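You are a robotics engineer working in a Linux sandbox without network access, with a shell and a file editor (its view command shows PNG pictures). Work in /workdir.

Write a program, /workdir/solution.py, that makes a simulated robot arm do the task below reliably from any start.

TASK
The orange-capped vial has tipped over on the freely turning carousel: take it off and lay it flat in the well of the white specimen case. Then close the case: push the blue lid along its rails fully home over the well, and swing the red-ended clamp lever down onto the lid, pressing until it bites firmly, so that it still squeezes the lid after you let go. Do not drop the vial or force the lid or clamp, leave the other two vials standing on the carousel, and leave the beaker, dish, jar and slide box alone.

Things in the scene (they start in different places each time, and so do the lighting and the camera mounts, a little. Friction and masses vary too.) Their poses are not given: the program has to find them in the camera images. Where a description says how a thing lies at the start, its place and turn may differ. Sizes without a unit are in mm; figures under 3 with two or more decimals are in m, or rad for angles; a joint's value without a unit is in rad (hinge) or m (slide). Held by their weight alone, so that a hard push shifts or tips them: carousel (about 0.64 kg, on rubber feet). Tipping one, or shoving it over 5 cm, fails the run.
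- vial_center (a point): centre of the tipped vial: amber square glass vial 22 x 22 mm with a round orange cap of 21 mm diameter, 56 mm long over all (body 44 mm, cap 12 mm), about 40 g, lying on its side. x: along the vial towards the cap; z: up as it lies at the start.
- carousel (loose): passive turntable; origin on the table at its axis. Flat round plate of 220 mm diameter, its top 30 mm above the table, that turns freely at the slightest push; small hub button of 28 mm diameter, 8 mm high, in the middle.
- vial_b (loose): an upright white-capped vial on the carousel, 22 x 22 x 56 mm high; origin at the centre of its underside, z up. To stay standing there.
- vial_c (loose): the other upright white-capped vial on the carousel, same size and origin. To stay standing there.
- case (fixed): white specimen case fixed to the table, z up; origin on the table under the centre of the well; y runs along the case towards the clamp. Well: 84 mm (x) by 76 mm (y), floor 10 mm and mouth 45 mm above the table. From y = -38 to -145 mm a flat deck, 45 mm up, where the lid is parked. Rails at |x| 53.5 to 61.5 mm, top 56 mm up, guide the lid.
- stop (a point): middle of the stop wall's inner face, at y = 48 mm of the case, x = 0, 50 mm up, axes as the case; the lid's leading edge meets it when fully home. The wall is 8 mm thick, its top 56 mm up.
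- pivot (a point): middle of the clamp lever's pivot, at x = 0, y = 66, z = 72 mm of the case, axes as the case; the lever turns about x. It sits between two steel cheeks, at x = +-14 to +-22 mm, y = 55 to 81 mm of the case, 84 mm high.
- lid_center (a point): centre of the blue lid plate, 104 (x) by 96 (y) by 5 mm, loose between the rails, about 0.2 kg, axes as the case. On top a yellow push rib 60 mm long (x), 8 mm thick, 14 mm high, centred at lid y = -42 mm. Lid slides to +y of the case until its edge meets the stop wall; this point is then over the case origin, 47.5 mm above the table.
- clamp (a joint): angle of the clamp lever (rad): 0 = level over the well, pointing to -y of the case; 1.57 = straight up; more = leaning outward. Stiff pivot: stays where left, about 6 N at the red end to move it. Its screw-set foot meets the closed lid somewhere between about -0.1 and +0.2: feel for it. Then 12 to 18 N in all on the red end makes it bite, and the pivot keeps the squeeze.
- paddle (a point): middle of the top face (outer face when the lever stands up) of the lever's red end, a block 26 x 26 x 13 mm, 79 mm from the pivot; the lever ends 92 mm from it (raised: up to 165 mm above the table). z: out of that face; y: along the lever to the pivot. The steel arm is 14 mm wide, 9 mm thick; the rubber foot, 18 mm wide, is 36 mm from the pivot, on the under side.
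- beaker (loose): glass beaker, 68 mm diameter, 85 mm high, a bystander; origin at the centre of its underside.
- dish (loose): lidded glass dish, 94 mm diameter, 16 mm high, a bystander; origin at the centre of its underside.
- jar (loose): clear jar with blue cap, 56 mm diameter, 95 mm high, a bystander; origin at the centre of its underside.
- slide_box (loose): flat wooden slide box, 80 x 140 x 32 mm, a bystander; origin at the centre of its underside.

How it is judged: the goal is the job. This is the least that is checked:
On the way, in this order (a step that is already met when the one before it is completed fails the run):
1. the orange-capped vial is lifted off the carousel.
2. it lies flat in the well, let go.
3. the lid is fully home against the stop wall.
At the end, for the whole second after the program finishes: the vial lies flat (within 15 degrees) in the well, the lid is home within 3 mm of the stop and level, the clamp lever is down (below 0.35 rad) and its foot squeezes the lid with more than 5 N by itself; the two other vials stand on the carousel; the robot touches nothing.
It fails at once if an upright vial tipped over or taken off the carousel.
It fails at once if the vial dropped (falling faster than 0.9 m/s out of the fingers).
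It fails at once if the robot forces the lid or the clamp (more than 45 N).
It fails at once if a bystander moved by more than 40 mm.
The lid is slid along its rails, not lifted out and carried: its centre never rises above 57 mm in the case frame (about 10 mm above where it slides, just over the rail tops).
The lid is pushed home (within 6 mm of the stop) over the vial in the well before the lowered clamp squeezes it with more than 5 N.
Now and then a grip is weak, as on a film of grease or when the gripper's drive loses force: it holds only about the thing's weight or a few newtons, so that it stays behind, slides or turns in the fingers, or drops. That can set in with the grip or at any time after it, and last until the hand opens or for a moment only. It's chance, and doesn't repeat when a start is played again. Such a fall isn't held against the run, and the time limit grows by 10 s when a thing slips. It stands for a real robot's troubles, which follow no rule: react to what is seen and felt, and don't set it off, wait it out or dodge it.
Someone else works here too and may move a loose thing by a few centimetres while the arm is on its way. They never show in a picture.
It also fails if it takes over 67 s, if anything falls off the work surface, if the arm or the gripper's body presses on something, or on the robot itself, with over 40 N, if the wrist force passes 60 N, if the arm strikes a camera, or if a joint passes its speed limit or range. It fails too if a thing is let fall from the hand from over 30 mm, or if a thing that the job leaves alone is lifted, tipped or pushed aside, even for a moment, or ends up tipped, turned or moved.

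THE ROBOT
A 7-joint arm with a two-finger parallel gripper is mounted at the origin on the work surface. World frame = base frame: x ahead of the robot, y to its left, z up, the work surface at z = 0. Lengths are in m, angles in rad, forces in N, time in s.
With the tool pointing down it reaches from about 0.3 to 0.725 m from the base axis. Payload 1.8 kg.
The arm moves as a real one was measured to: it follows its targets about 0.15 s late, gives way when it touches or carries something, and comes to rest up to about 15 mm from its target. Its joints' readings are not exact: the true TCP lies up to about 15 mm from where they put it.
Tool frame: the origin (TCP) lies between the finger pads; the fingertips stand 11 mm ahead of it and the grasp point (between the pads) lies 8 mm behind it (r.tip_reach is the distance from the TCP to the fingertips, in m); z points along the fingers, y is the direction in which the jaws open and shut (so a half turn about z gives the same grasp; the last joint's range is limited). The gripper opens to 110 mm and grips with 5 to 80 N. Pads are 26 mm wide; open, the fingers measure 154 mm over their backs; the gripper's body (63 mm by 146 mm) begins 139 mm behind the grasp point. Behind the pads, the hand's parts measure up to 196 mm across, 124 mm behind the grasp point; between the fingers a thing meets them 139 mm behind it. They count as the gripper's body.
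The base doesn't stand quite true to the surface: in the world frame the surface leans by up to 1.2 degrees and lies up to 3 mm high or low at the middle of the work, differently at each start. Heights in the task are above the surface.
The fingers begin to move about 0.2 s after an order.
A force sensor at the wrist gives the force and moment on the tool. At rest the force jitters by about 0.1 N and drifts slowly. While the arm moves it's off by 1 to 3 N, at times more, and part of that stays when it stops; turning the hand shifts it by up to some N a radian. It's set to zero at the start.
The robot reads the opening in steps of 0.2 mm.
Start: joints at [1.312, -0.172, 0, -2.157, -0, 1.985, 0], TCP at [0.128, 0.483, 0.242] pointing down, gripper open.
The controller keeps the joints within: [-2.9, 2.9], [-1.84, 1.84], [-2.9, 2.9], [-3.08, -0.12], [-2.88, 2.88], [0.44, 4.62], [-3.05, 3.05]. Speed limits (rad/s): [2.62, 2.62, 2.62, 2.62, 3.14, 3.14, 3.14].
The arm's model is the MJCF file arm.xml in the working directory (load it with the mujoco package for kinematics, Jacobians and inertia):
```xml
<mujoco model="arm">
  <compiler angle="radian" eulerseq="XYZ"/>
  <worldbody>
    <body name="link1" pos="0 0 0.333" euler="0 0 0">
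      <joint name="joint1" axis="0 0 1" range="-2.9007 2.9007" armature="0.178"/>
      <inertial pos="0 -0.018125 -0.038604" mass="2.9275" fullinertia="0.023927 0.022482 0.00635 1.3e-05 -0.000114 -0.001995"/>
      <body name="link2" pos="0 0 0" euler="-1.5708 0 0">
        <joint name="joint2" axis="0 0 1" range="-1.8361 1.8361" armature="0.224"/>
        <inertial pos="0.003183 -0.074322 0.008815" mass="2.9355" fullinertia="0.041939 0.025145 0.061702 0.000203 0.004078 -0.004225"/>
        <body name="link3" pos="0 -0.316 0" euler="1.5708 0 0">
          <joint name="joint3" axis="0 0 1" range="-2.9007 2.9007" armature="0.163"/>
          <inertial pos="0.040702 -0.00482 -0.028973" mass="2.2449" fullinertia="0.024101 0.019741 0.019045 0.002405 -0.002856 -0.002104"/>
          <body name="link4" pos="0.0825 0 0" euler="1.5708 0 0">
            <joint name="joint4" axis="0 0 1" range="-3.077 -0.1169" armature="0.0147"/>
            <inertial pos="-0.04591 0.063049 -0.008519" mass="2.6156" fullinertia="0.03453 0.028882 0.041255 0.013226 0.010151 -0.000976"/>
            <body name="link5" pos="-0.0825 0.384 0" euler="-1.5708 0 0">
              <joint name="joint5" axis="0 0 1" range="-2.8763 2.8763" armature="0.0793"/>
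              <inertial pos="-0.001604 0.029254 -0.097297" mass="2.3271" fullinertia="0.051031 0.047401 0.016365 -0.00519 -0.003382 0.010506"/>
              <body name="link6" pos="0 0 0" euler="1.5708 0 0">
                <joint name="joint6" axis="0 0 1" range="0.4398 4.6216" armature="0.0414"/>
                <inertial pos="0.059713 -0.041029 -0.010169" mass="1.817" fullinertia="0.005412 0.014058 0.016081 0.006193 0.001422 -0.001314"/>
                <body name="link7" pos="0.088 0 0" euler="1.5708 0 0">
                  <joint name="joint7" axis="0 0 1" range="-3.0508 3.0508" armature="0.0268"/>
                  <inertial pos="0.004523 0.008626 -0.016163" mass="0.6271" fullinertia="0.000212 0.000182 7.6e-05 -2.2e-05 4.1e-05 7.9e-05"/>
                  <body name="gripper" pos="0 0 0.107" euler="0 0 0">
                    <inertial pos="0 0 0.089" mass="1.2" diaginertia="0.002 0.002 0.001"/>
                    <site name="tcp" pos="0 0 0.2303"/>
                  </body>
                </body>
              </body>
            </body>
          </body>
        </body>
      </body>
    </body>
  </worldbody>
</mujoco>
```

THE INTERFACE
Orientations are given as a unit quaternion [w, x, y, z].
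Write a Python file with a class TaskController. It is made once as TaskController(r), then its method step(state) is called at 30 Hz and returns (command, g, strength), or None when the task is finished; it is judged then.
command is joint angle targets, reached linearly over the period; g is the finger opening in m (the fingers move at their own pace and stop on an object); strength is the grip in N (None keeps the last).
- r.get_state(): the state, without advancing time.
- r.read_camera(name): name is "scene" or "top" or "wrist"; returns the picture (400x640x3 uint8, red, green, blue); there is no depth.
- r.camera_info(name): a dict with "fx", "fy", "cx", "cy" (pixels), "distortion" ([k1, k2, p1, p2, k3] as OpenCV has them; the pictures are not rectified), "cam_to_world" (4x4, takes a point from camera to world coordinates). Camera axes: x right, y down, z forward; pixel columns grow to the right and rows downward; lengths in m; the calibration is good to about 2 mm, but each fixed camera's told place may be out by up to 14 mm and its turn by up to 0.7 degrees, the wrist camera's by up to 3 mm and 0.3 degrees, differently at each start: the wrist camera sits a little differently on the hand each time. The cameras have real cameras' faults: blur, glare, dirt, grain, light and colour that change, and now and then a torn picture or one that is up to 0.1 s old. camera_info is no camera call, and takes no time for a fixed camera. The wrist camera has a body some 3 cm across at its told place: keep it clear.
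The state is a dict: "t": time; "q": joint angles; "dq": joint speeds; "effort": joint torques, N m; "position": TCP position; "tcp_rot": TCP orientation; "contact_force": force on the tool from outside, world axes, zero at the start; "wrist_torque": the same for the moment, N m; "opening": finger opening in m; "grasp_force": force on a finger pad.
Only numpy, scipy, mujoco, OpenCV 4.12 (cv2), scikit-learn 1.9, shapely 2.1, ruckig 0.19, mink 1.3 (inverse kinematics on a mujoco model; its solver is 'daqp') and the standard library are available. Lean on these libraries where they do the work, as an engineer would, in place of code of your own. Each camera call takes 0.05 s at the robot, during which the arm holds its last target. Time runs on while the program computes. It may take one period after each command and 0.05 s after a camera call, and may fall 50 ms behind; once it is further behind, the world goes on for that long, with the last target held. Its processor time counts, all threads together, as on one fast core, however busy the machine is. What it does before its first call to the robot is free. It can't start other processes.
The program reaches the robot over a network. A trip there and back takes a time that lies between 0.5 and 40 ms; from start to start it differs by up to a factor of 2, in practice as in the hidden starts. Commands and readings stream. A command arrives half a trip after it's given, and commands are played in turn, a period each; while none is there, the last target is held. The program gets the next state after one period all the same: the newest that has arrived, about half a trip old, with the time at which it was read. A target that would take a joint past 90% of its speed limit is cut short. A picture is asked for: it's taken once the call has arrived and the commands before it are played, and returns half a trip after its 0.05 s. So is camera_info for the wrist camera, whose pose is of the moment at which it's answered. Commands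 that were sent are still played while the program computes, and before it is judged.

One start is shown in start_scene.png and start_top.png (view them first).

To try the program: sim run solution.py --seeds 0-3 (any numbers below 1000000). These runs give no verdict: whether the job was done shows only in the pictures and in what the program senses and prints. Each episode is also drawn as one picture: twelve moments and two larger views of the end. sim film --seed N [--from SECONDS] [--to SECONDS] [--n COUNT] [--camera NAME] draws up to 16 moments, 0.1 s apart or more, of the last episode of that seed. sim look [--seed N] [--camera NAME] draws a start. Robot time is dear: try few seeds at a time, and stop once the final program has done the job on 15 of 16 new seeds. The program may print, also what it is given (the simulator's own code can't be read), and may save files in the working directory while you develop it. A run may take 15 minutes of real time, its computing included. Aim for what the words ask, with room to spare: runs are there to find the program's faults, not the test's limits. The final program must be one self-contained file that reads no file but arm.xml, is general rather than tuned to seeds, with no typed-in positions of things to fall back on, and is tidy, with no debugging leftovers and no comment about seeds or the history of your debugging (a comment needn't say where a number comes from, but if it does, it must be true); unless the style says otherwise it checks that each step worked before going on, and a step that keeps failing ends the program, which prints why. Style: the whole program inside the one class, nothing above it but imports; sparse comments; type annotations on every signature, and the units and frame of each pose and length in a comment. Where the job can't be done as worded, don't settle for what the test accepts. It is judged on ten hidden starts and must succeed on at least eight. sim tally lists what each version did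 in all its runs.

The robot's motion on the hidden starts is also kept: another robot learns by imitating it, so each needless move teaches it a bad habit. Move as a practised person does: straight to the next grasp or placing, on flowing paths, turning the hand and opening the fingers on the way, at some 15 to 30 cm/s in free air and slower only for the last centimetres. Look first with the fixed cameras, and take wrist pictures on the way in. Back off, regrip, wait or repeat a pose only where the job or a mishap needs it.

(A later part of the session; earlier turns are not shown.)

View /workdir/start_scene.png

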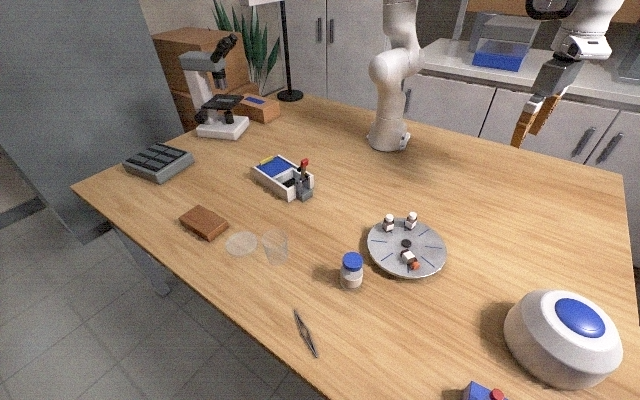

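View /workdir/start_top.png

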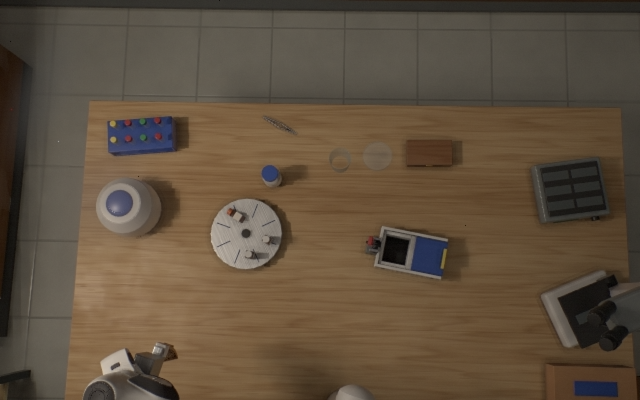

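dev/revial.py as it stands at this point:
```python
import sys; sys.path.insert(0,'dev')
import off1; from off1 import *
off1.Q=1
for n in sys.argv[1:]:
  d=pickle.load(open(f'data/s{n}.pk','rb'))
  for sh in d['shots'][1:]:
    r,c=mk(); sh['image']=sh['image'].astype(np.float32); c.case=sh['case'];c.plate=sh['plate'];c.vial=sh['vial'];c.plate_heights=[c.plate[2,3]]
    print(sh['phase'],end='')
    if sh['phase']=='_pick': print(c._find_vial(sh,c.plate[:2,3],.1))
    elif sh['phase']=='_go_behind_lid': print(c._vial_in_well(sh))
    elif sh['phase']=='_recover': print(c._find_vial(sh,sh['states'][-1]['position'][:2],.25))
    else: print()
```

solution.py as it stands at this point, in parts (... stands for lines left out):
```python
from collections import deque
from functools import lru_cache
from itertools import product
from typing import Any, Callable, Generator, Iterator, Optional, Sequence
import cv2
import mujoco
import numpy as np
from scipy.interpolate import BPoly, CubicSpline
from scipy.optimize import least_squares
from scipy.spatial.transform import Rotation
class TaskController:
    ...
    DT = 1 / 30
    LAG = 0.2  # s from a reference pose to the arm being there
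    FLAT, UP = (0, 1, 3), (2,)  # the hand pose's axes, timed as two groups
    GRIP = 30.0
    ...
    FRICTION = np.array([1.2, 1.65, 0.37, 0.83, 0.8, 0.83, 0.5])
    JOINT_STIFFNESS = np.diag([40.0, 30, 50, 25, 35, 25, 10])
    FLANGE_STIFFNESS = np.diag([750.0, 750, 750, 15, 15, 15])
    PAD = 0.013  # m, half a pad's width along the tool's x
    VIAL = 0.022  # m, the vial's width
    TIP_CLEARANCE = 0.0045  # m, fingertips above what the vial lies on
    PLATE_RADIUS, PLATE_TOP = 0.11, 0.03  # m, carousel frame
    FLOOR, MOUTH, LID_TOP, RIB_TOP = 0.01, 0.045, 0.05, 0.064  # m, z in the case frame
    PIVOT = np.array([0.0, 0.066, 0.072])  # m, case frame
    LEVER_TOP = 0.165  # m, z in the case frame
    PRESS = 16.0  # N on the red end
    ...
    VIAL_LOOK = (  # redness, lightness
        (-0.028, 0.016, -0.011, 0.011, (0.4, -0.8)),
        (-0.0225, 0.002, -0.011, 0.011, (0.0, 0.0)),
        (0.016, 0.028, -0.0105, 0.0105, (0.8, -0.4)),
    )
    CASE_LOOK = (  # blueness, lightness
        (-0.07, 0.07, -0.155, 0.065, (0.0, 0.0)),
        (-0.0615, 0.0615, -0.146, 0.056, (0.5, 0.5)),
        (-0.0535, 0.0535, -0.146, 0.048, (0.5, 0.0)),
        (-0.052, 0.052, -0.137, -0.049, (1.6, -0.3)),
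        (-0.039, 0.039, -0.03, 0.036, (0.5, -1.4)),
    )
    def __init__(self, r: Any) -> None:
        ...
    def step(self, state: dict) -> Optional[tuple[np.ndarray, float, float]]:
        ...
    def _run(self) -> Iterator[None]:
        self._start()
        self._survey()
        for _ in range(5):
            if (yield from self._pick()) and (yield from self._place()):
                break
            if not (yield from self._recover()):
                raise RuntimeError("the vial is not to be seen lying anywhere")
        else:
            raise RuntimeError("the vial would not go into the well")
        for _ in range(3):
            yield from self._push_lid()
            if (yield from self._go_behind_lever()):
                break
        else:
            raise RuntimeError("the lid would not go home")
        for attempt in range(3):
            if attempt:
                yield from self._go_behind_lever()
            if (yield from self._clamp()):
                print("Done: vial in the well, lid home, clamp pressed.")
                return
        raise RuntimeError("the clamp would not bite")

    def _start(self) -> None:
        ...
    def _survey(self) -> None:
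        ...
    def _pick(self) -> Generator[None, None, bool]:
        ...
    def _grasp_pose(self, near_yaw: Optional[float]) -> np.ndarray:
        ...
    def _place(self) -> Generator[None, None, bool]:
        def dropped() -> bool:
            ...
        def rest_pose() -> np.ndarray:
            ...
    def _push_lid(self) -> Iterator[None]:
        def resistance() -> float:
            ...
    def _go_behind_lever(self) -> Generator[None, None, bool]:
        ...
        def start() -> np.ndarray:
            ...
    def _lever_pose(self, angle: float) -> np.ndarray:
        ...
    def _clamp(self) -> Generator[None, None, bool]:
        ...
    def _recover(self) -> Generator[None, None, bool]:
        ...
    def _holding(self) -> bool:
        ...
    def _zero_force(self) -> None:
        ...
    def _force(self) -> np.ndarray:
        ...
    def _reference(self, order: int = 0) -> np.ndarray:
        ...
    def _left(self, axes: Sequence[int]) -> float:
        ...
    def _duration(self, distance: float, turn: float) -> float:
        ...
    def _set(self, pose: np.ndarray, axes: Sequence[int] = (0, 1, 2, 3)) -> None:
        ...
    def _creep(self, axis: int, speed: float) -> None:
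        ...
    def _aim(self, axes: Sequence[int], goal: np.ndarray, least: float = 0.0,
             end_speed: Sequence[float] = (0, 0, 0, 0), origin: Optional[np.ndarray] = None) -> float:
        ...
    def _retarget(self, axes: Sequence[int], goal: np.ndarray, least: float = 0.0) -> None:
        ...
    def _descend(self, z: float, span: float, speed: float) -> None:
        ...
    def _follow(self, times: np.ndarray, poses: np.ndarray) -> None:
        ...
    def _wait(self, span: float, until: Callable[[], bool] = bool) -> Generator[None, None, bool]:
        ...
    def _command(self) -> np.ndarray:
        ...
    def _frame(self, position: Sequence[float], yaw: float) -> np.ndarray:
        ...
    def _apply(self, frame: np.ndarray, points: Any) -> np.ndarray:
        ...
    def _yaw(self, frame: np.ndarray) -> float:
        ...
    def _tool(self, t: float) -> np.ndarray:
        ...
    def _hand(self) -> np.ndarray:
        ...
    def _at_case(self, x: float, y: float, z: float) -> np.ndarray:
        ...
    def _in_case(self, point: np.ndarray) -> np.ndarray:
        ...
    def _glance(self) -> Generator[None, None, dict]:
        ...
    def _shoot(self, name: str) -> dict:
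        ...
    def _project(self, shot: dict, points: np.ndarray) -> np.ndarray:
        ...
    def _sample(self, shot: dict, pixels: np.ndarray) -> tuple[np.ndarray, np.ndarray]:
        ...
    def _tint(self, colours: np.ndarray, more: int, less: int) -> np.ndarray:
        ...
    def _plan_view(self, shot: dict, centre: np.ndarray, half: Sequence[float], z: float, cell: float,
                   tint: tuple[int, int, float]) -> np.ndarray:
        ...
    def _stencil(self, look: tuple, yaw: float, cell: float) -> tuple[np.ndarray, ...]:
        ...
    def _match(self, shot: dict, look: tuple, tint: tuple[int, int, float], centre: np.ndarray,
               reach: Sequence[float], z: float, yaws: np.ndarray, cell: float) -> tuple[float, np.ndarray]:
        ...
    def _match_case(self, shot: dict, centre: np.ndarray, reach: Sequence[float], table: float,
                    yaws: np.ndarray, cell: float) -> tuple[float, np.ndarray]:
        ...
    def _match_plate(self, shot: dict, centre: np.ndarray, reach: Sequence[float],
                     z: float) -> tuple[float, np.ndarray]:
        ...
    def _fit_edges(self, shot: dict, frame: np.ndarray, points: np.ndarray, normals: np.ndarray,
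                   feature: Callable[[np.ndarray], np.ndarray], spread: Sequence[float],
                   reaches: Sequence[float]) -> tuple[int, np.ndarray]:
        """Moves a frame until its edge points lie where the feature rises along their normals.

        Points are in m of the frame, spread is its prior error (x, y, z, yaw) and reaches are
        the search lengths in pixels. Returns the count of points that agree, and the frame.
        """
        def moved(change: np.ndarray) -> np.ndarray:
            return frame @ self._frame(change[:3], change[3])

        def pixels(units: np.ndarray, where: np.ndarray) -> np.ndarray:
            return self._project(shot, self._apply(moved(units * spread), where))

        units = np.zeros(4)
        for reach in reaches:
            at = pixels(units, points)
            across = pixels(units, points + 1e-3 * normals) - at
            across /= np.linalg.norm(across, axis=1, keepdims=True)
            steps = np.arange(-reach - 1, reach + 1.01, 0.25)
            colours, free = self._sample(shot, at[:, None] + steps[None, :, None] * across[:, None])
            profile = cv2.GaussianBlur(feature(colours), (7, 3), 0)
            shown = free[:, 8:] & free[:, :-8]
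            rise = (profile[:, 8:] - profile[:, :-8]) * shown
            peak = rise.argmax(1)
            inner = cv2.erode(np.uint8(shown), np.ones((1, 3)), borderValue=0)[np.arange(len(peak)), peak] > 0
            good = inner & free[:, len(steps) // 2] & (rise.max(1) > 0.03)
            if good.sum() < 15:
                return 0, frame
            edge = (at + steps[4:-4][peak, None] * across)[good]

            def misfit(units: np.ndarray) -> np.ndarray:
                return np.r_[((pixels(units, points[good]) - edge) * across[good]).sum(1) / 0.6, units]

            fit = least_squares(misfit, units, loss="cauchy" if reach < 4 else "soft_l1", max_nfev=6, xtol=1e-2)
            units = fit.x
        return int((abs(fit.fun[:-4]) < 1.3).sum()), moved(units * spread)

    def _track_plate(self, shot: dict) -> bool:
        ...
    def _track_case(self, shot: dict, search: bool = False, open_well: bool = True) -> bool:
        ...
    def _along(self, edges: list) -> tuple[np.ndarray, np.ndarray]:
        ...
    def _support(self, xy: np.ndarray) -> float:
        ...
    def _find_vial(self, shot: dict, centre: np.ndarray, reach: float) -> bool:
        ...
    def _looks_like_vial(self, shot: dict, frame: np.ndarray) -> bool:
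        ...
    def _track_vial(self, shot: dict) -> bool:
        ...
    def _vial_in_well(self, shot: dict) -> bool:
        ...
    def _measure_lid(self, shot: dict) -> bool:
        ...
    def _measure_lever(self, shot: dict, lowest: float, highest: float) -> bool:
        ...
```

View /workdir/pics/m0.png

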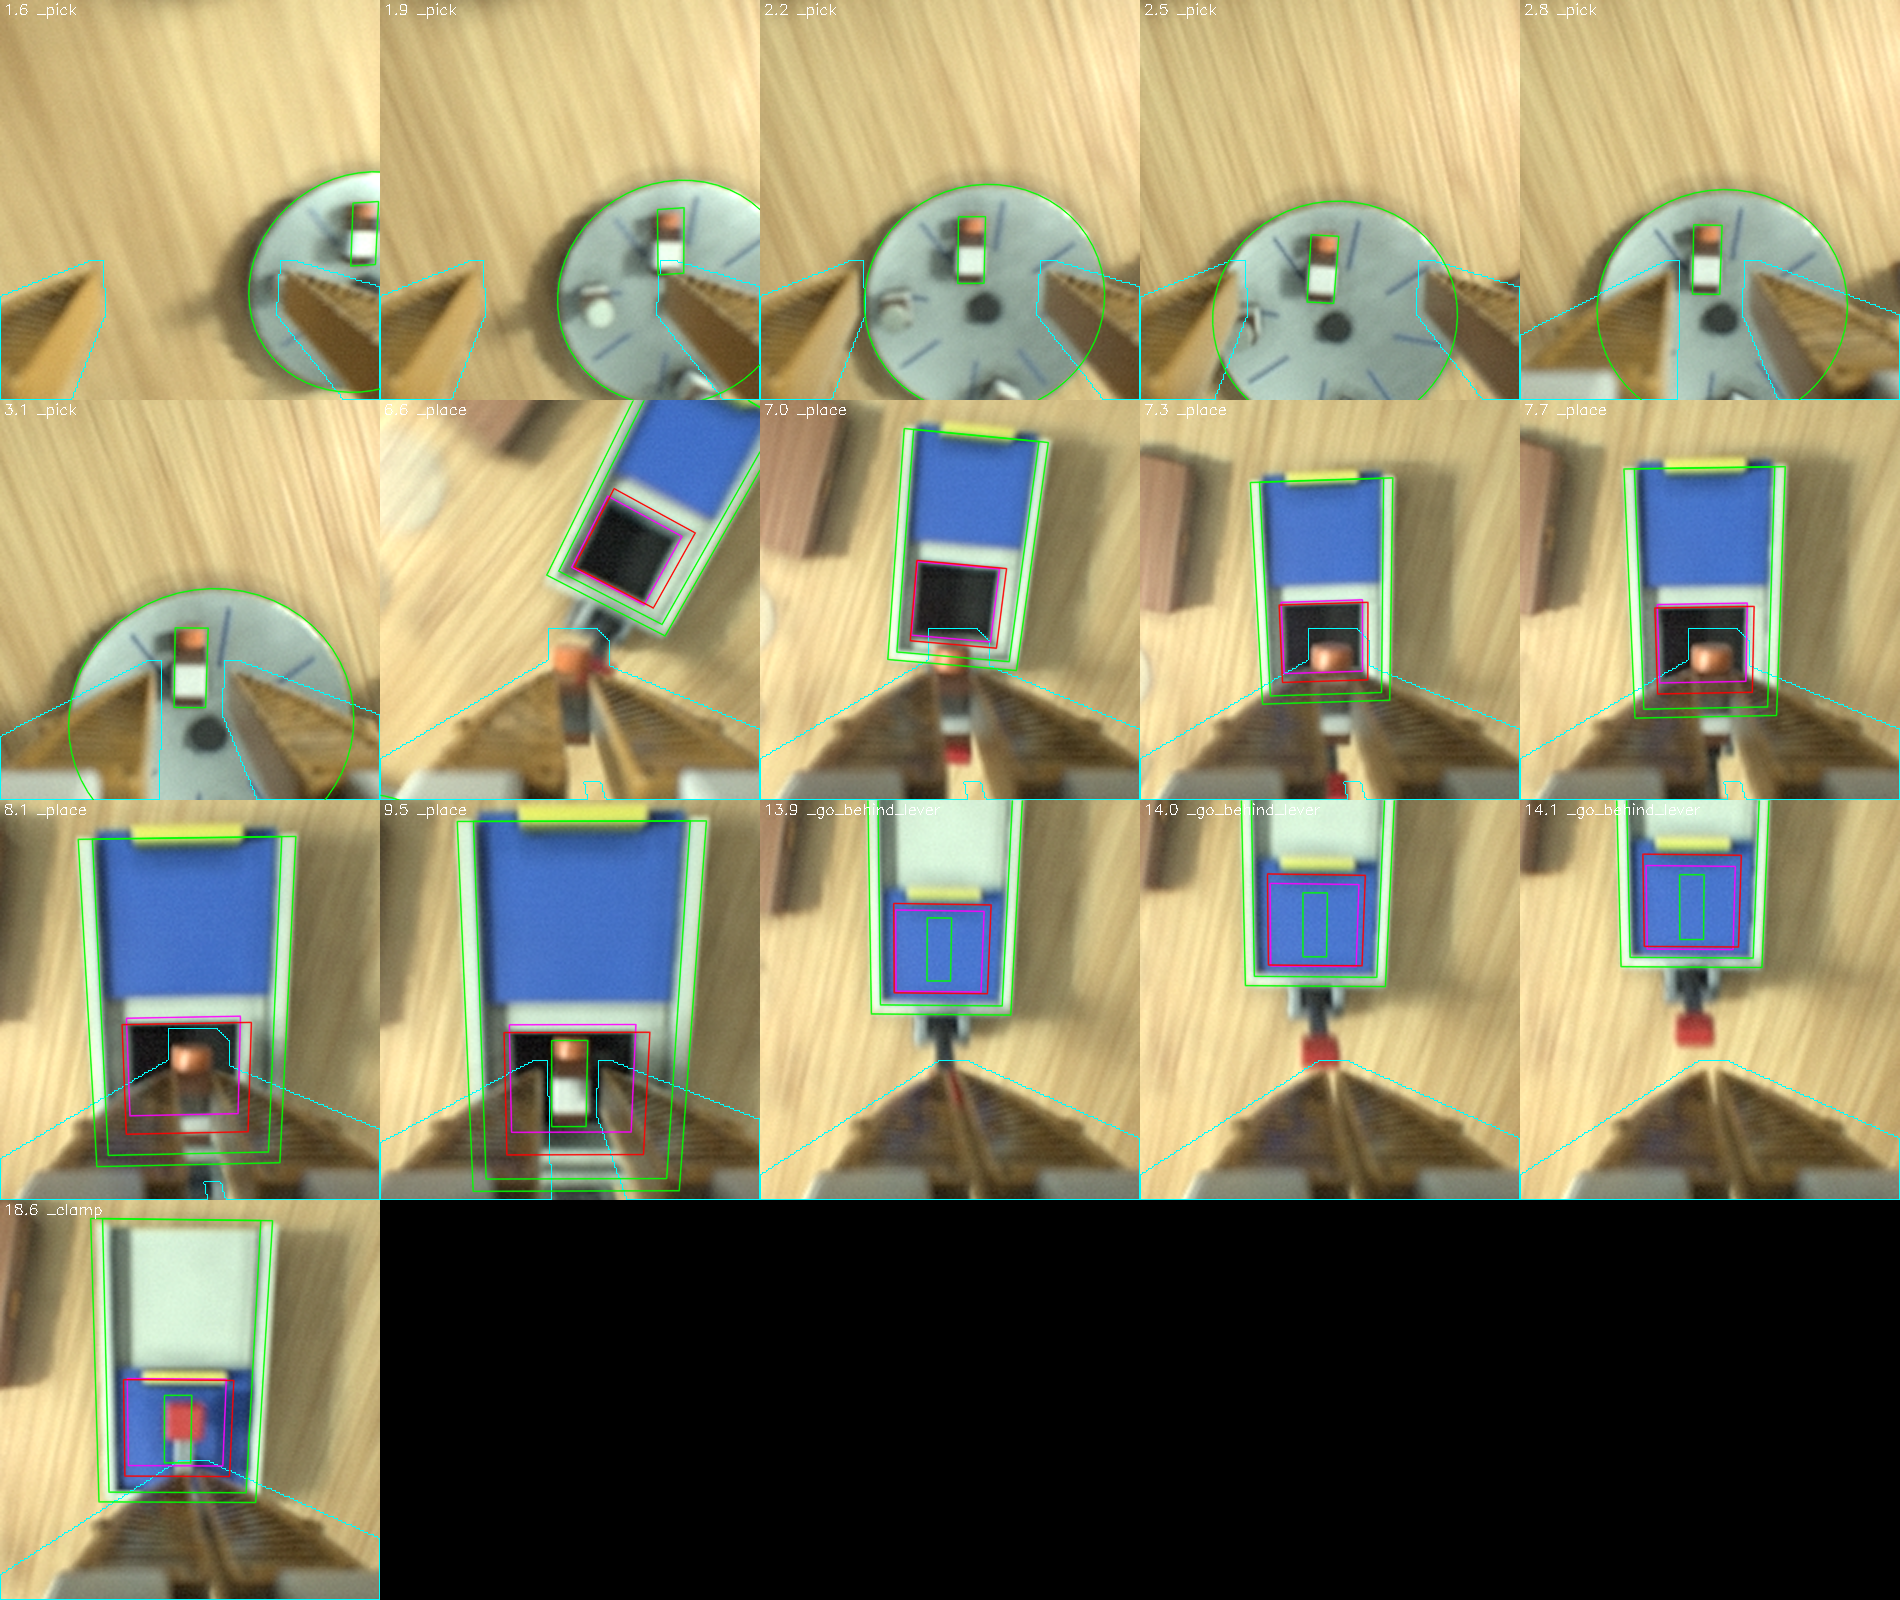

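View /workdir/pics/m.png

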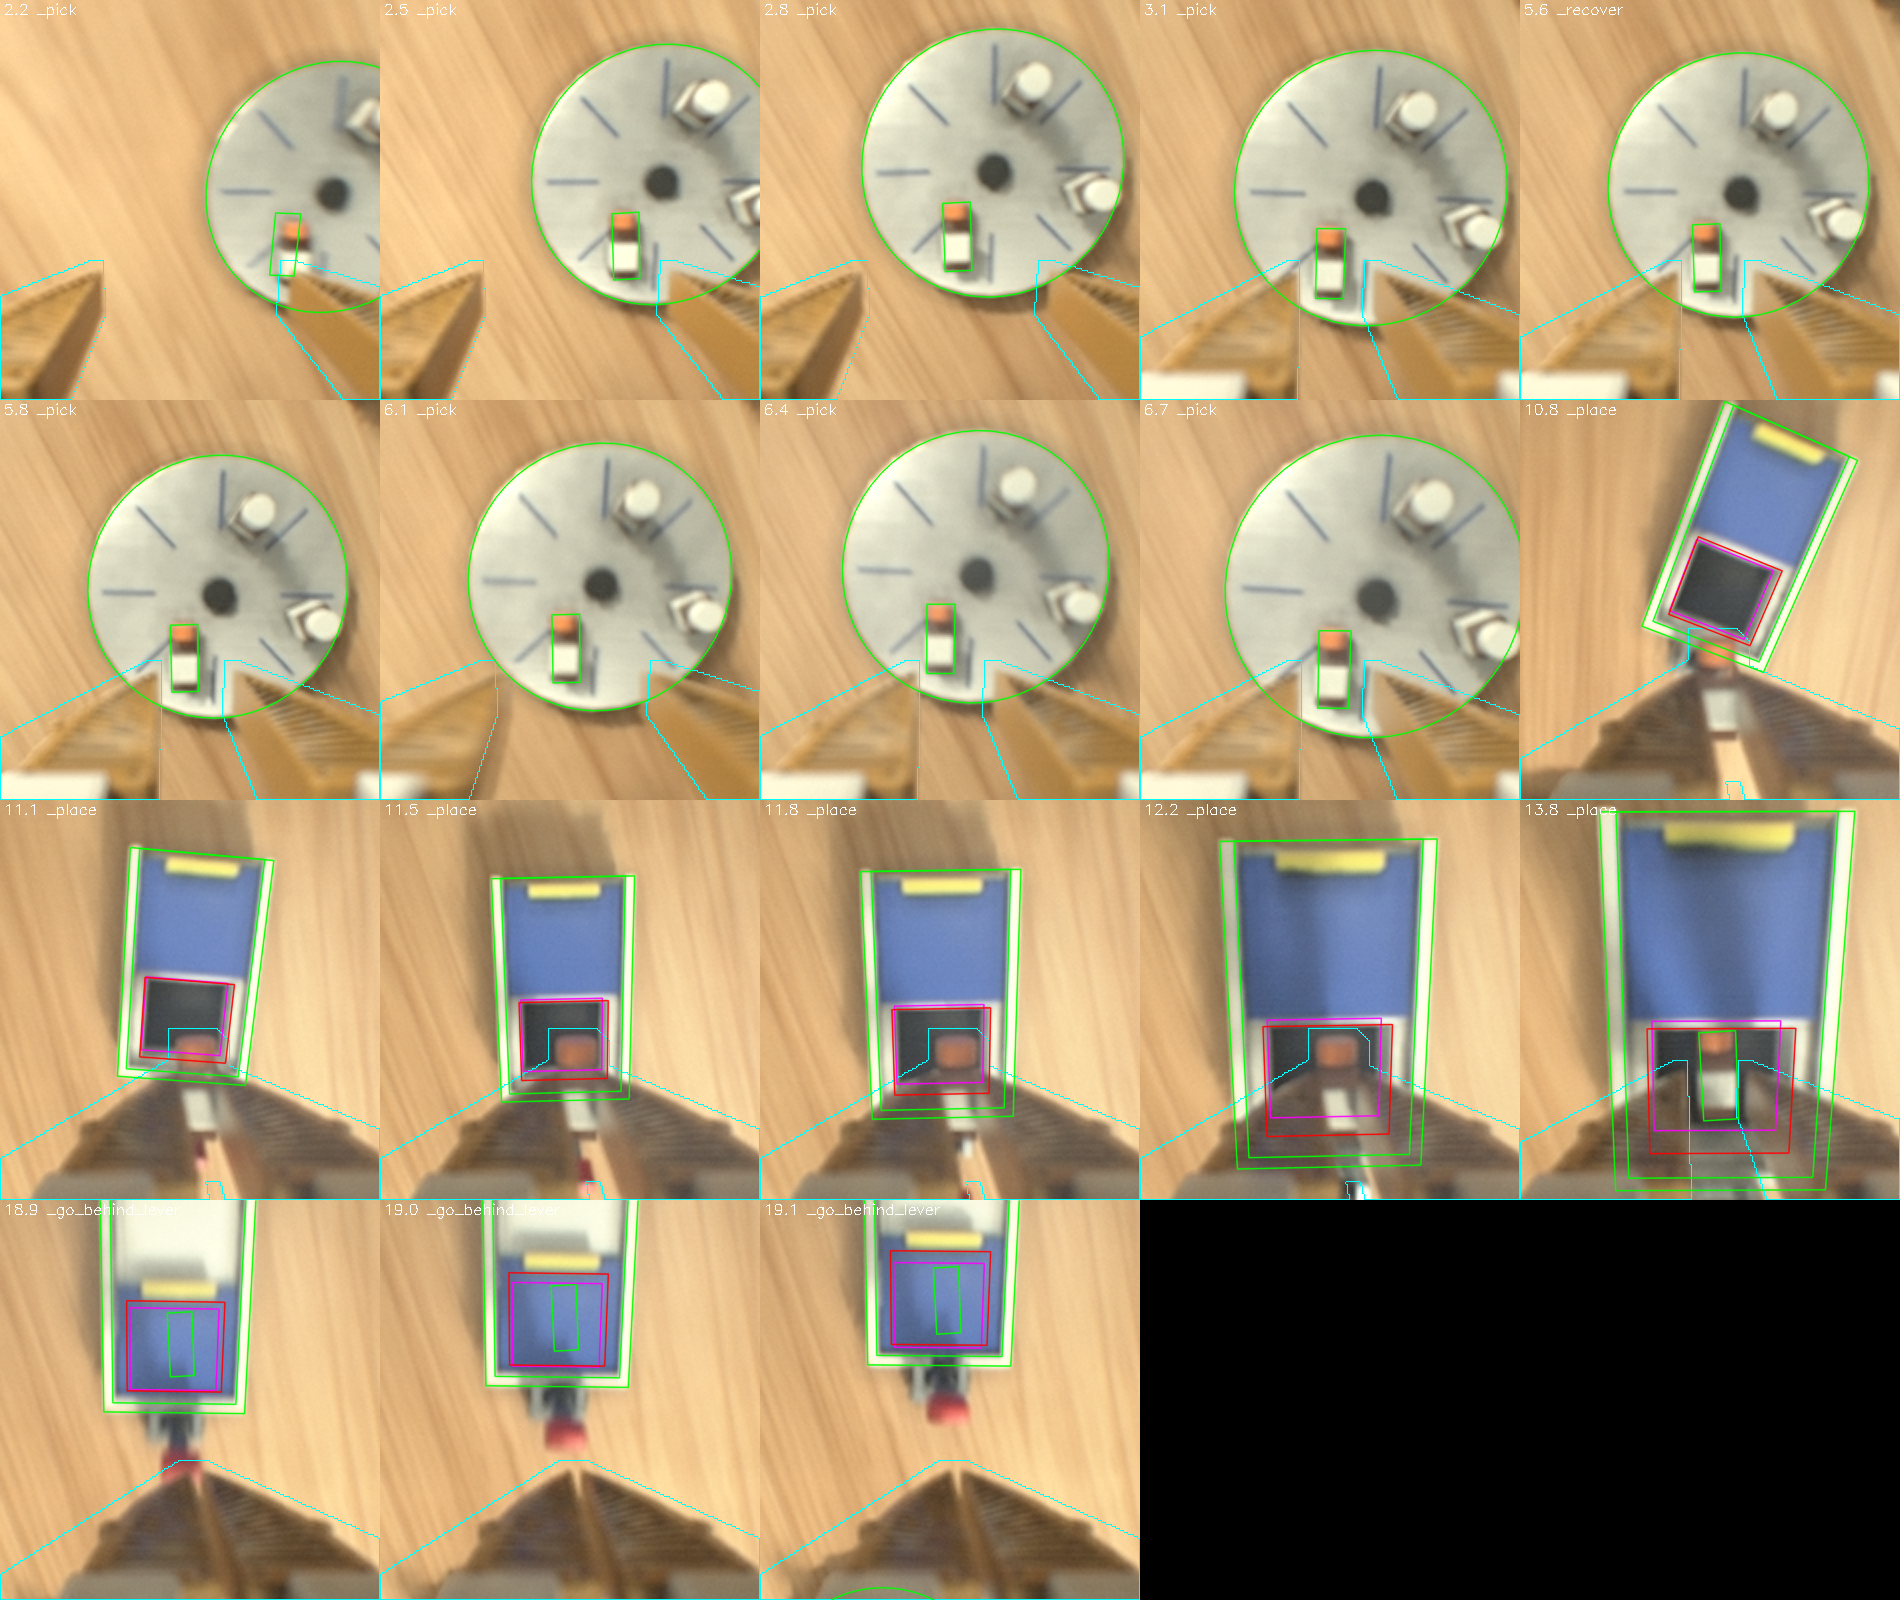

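```bash
cd /workdir; cat > dev/ba.py <<'E'
import sys; sys.path.insert(0,'dev'); sys.path.insert(0,'.')
import pickle,numpy as np,cv2,mujoco,re,types
from scipy.optimize import least_squares
from scipy.spatial.transform import Rotation as Rot
np.set_printoptions(precision=2,suppress=True,linewidth=200)
src=open('solution.py').read().replace("        return int((abs(fit.fun[:-4])","        self.last=(points[good],edge,across[good])\n        return int((abs(fit.fun[:-4])")
ns={}; exec(src,ns)
class R: tip_reach=.011
def SE(p,r):
    T=np.eye(4); T[:3,:3]=Rot.from_rotvec(r).as_matrix(); T[:3,3]=p; return T
def load(n):
    c=ns['TaskController'](R()); d=pickle.load(open(f'data/s{n}.pk','rb')); S=d['shots']; obs=[]
    for i,sh in enumerate(S):
        if sh['name']!='wrist': continue
        nx=S[i+1] if i+1<len(S) else d; sh['image']=sh['image'].astype(np.float32); c.case=nx['case'].copy(); c.plate=nx['plate'].copy(); c.plate_heights=[0]
        if sh['phase']=='_pick': ok=c._track_plate(sh); k=0
        elif sh['phase'] in('_place','_go_behind_lever'): ok=c._track_case(sh,open_well=sh['phase']=='_place'); k=1
        else: continue
        ts=[s['t'] for s in sh['states']]; Q=np.array([s['q'] for s in sh['states']]); f=lambda t:np.array([np.interp(t,ts,j) for j in Q.T])
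        if ok: obs.append(dict(k=k,sh=sh,q=f(sh['t']-.05),dq=(f(sh['t']-.03)-f(sh['t']-.07))/.04,m=c.last,F=(c.plate,c.case)[k].copy()))
    return c,obs
def fit(c,obs,sq,verbose=True):
    F0=[[o['F'] for o in obs if o['k']==k][-1] for k in (0,1)]; N=len(obs)
    sig=np.r_[np.ones(7)*sq,[.0017]*3,[.003]*3,[.02]*7,.012,.012,.02,[.008]*N]
    def res(u,split=False):
        x=u*sig; r=[]; tilt=SE([0,0,0],[x[20],x[21],0])
        for i,o in enumerate(obs):
            c.data.qpos[:]=o['q']+x[:7]+o['dq']*(x[22]+x[23+i]); mujoco.mj_kinematics(c.model,c.data); T=np.eye(4); T[:3,:3]=c.data.site_xmat[0].reshape(3,3); T[:3,3]=c.data.site_xpos[0]
            sh=dict(o['sh'],cam_to_world=T@o['sh']['mount']@SE(x[7:10],x[10:13]))
            F=F0[o['k']]@(SE(x[13:16],[0,0,0]) if o['k']==0 else SE(x[16:19],[0,0,x[19]])); F[:3,:3]=tilt[:3,:3]@F[:3,:3]
            P,e,a=o['m']; e=((c._project(sh,c._apply(F,P))-e)*a).sum(1); r.append(np.sign(e)*np.sqrt(np.log1p((e/.7)**2))*.5 if not split else np.median(abs(e)))
        return np.array(r) if split else np.r_[np.concatenate(r),u]
    f=least_squares(res,np.zeros(len(sig))); x=f.x*sig; sd=np.sqrt(np.diag(np.linalg.inv(f.jac.T@f.jac)))*sig
    print('cost',round(f.cost,1),'dq deg',np.degrees(x[:7]),'sd',np.degrees(sd[:7]),'cam',x[7:10]*1000,np.degrees(x[10:13]),'tilt',np.degrees(x[20:22]),'dt',x[22].round(3)); print('   ',res(f.x,True),(x[23:]*1000).round())
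if __name__=='__main__':
  for n in sys.argv[1:]:
    c,obs=load(n); fit(c,obs,1e-5); fit(c,obs,.03)
E
python dev/ba.py 0 1
```

```text
cost 296.3 dq deg [ 0. -0. -0.  0.  0. -0.  0.] sd [0. 0. 0. 0. 0. 0. 0.] cam [ 0.31  0.19 -1.52] [-0.1  -0.14  2.36] tilt [-0.64  0.76] dt -0.011
    [0.64 0.18 0.29 0.26 0.28 0.3  0.48 0.76 0.29 0.29 0.29 0.3  0.54 0.59 0.23 0.25 0.24 0.26 0.23 0.21 0.24 0.21 0.21] [  2.  -1.  -0.   2.  -0.  -3.  10.   1.   1. -10.  -5.  -5.  -5.  17.   0.  -5.   6.  -7.  -0.  -1.   4.  -8.   5.]
cost 150.6 dq deg [ 0.46 -1.08  0.47 -0.01  1.66 -0.64  0.62] sd [0.95 0.71 0.63 0.44 0.22 0.16 0.3 ] cam [0.39 0.82 0.29] [0.15 0.01 0.01] tilt [0.26 0.18] dt -0.008
    [0.21 0.18 0.23 0.24 0.23 0.34 0.46 0.2  0.3  0.28 0.22 0.25 0.43 0.52 0.21 0.2  0.18 0.25 0.17 0.18 0.24 0.21 0.18] [ 4.  5. -1.  1.  0. -4.  5. -5.  4. -4.  0. -0.  4. -0. -1. -5.  5. -8.  0. -1.  3. -8.  5.]
cost 256.8 dq deg [ 0.  0.  0. -0.  0. -0.  0.] sd [0. 0. 0. 0. 0. 0. 0.] cam [-0.93  0.84  0.81] [-0.58 -0.51  1.32] tilt [-0.13 -0.84] dt -0.005
    [0.54 0.28 0.4  0.9  0.47 0.44 0.67 0.71 0.66 0.36 0.41 0.33] [ -2.   4.   4. -16. -10. -18.  -4.  -7.   6.   2.  15.  25.]
cost 178.7 dq deg [ 0.6   0.57 -0.22  0.31  1.42 -0.62  0.81] sd [1.07 0.71 0.87 0.61 0.16 0.24 0.37] cam [-0.43  0.57 -0.03] [-0.12 -0.07  0.  ] tilt [ 0.38 -0.11] dt -0.004
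    [0.25 0.29 0.38 0.92 0.46 0.33 0.45 0.54 0.54 0.39 0.39 0.38] [  0.   3.   1. -10.   1.   2.   2.  -3.  -1.  -6.   4.   6.]
```

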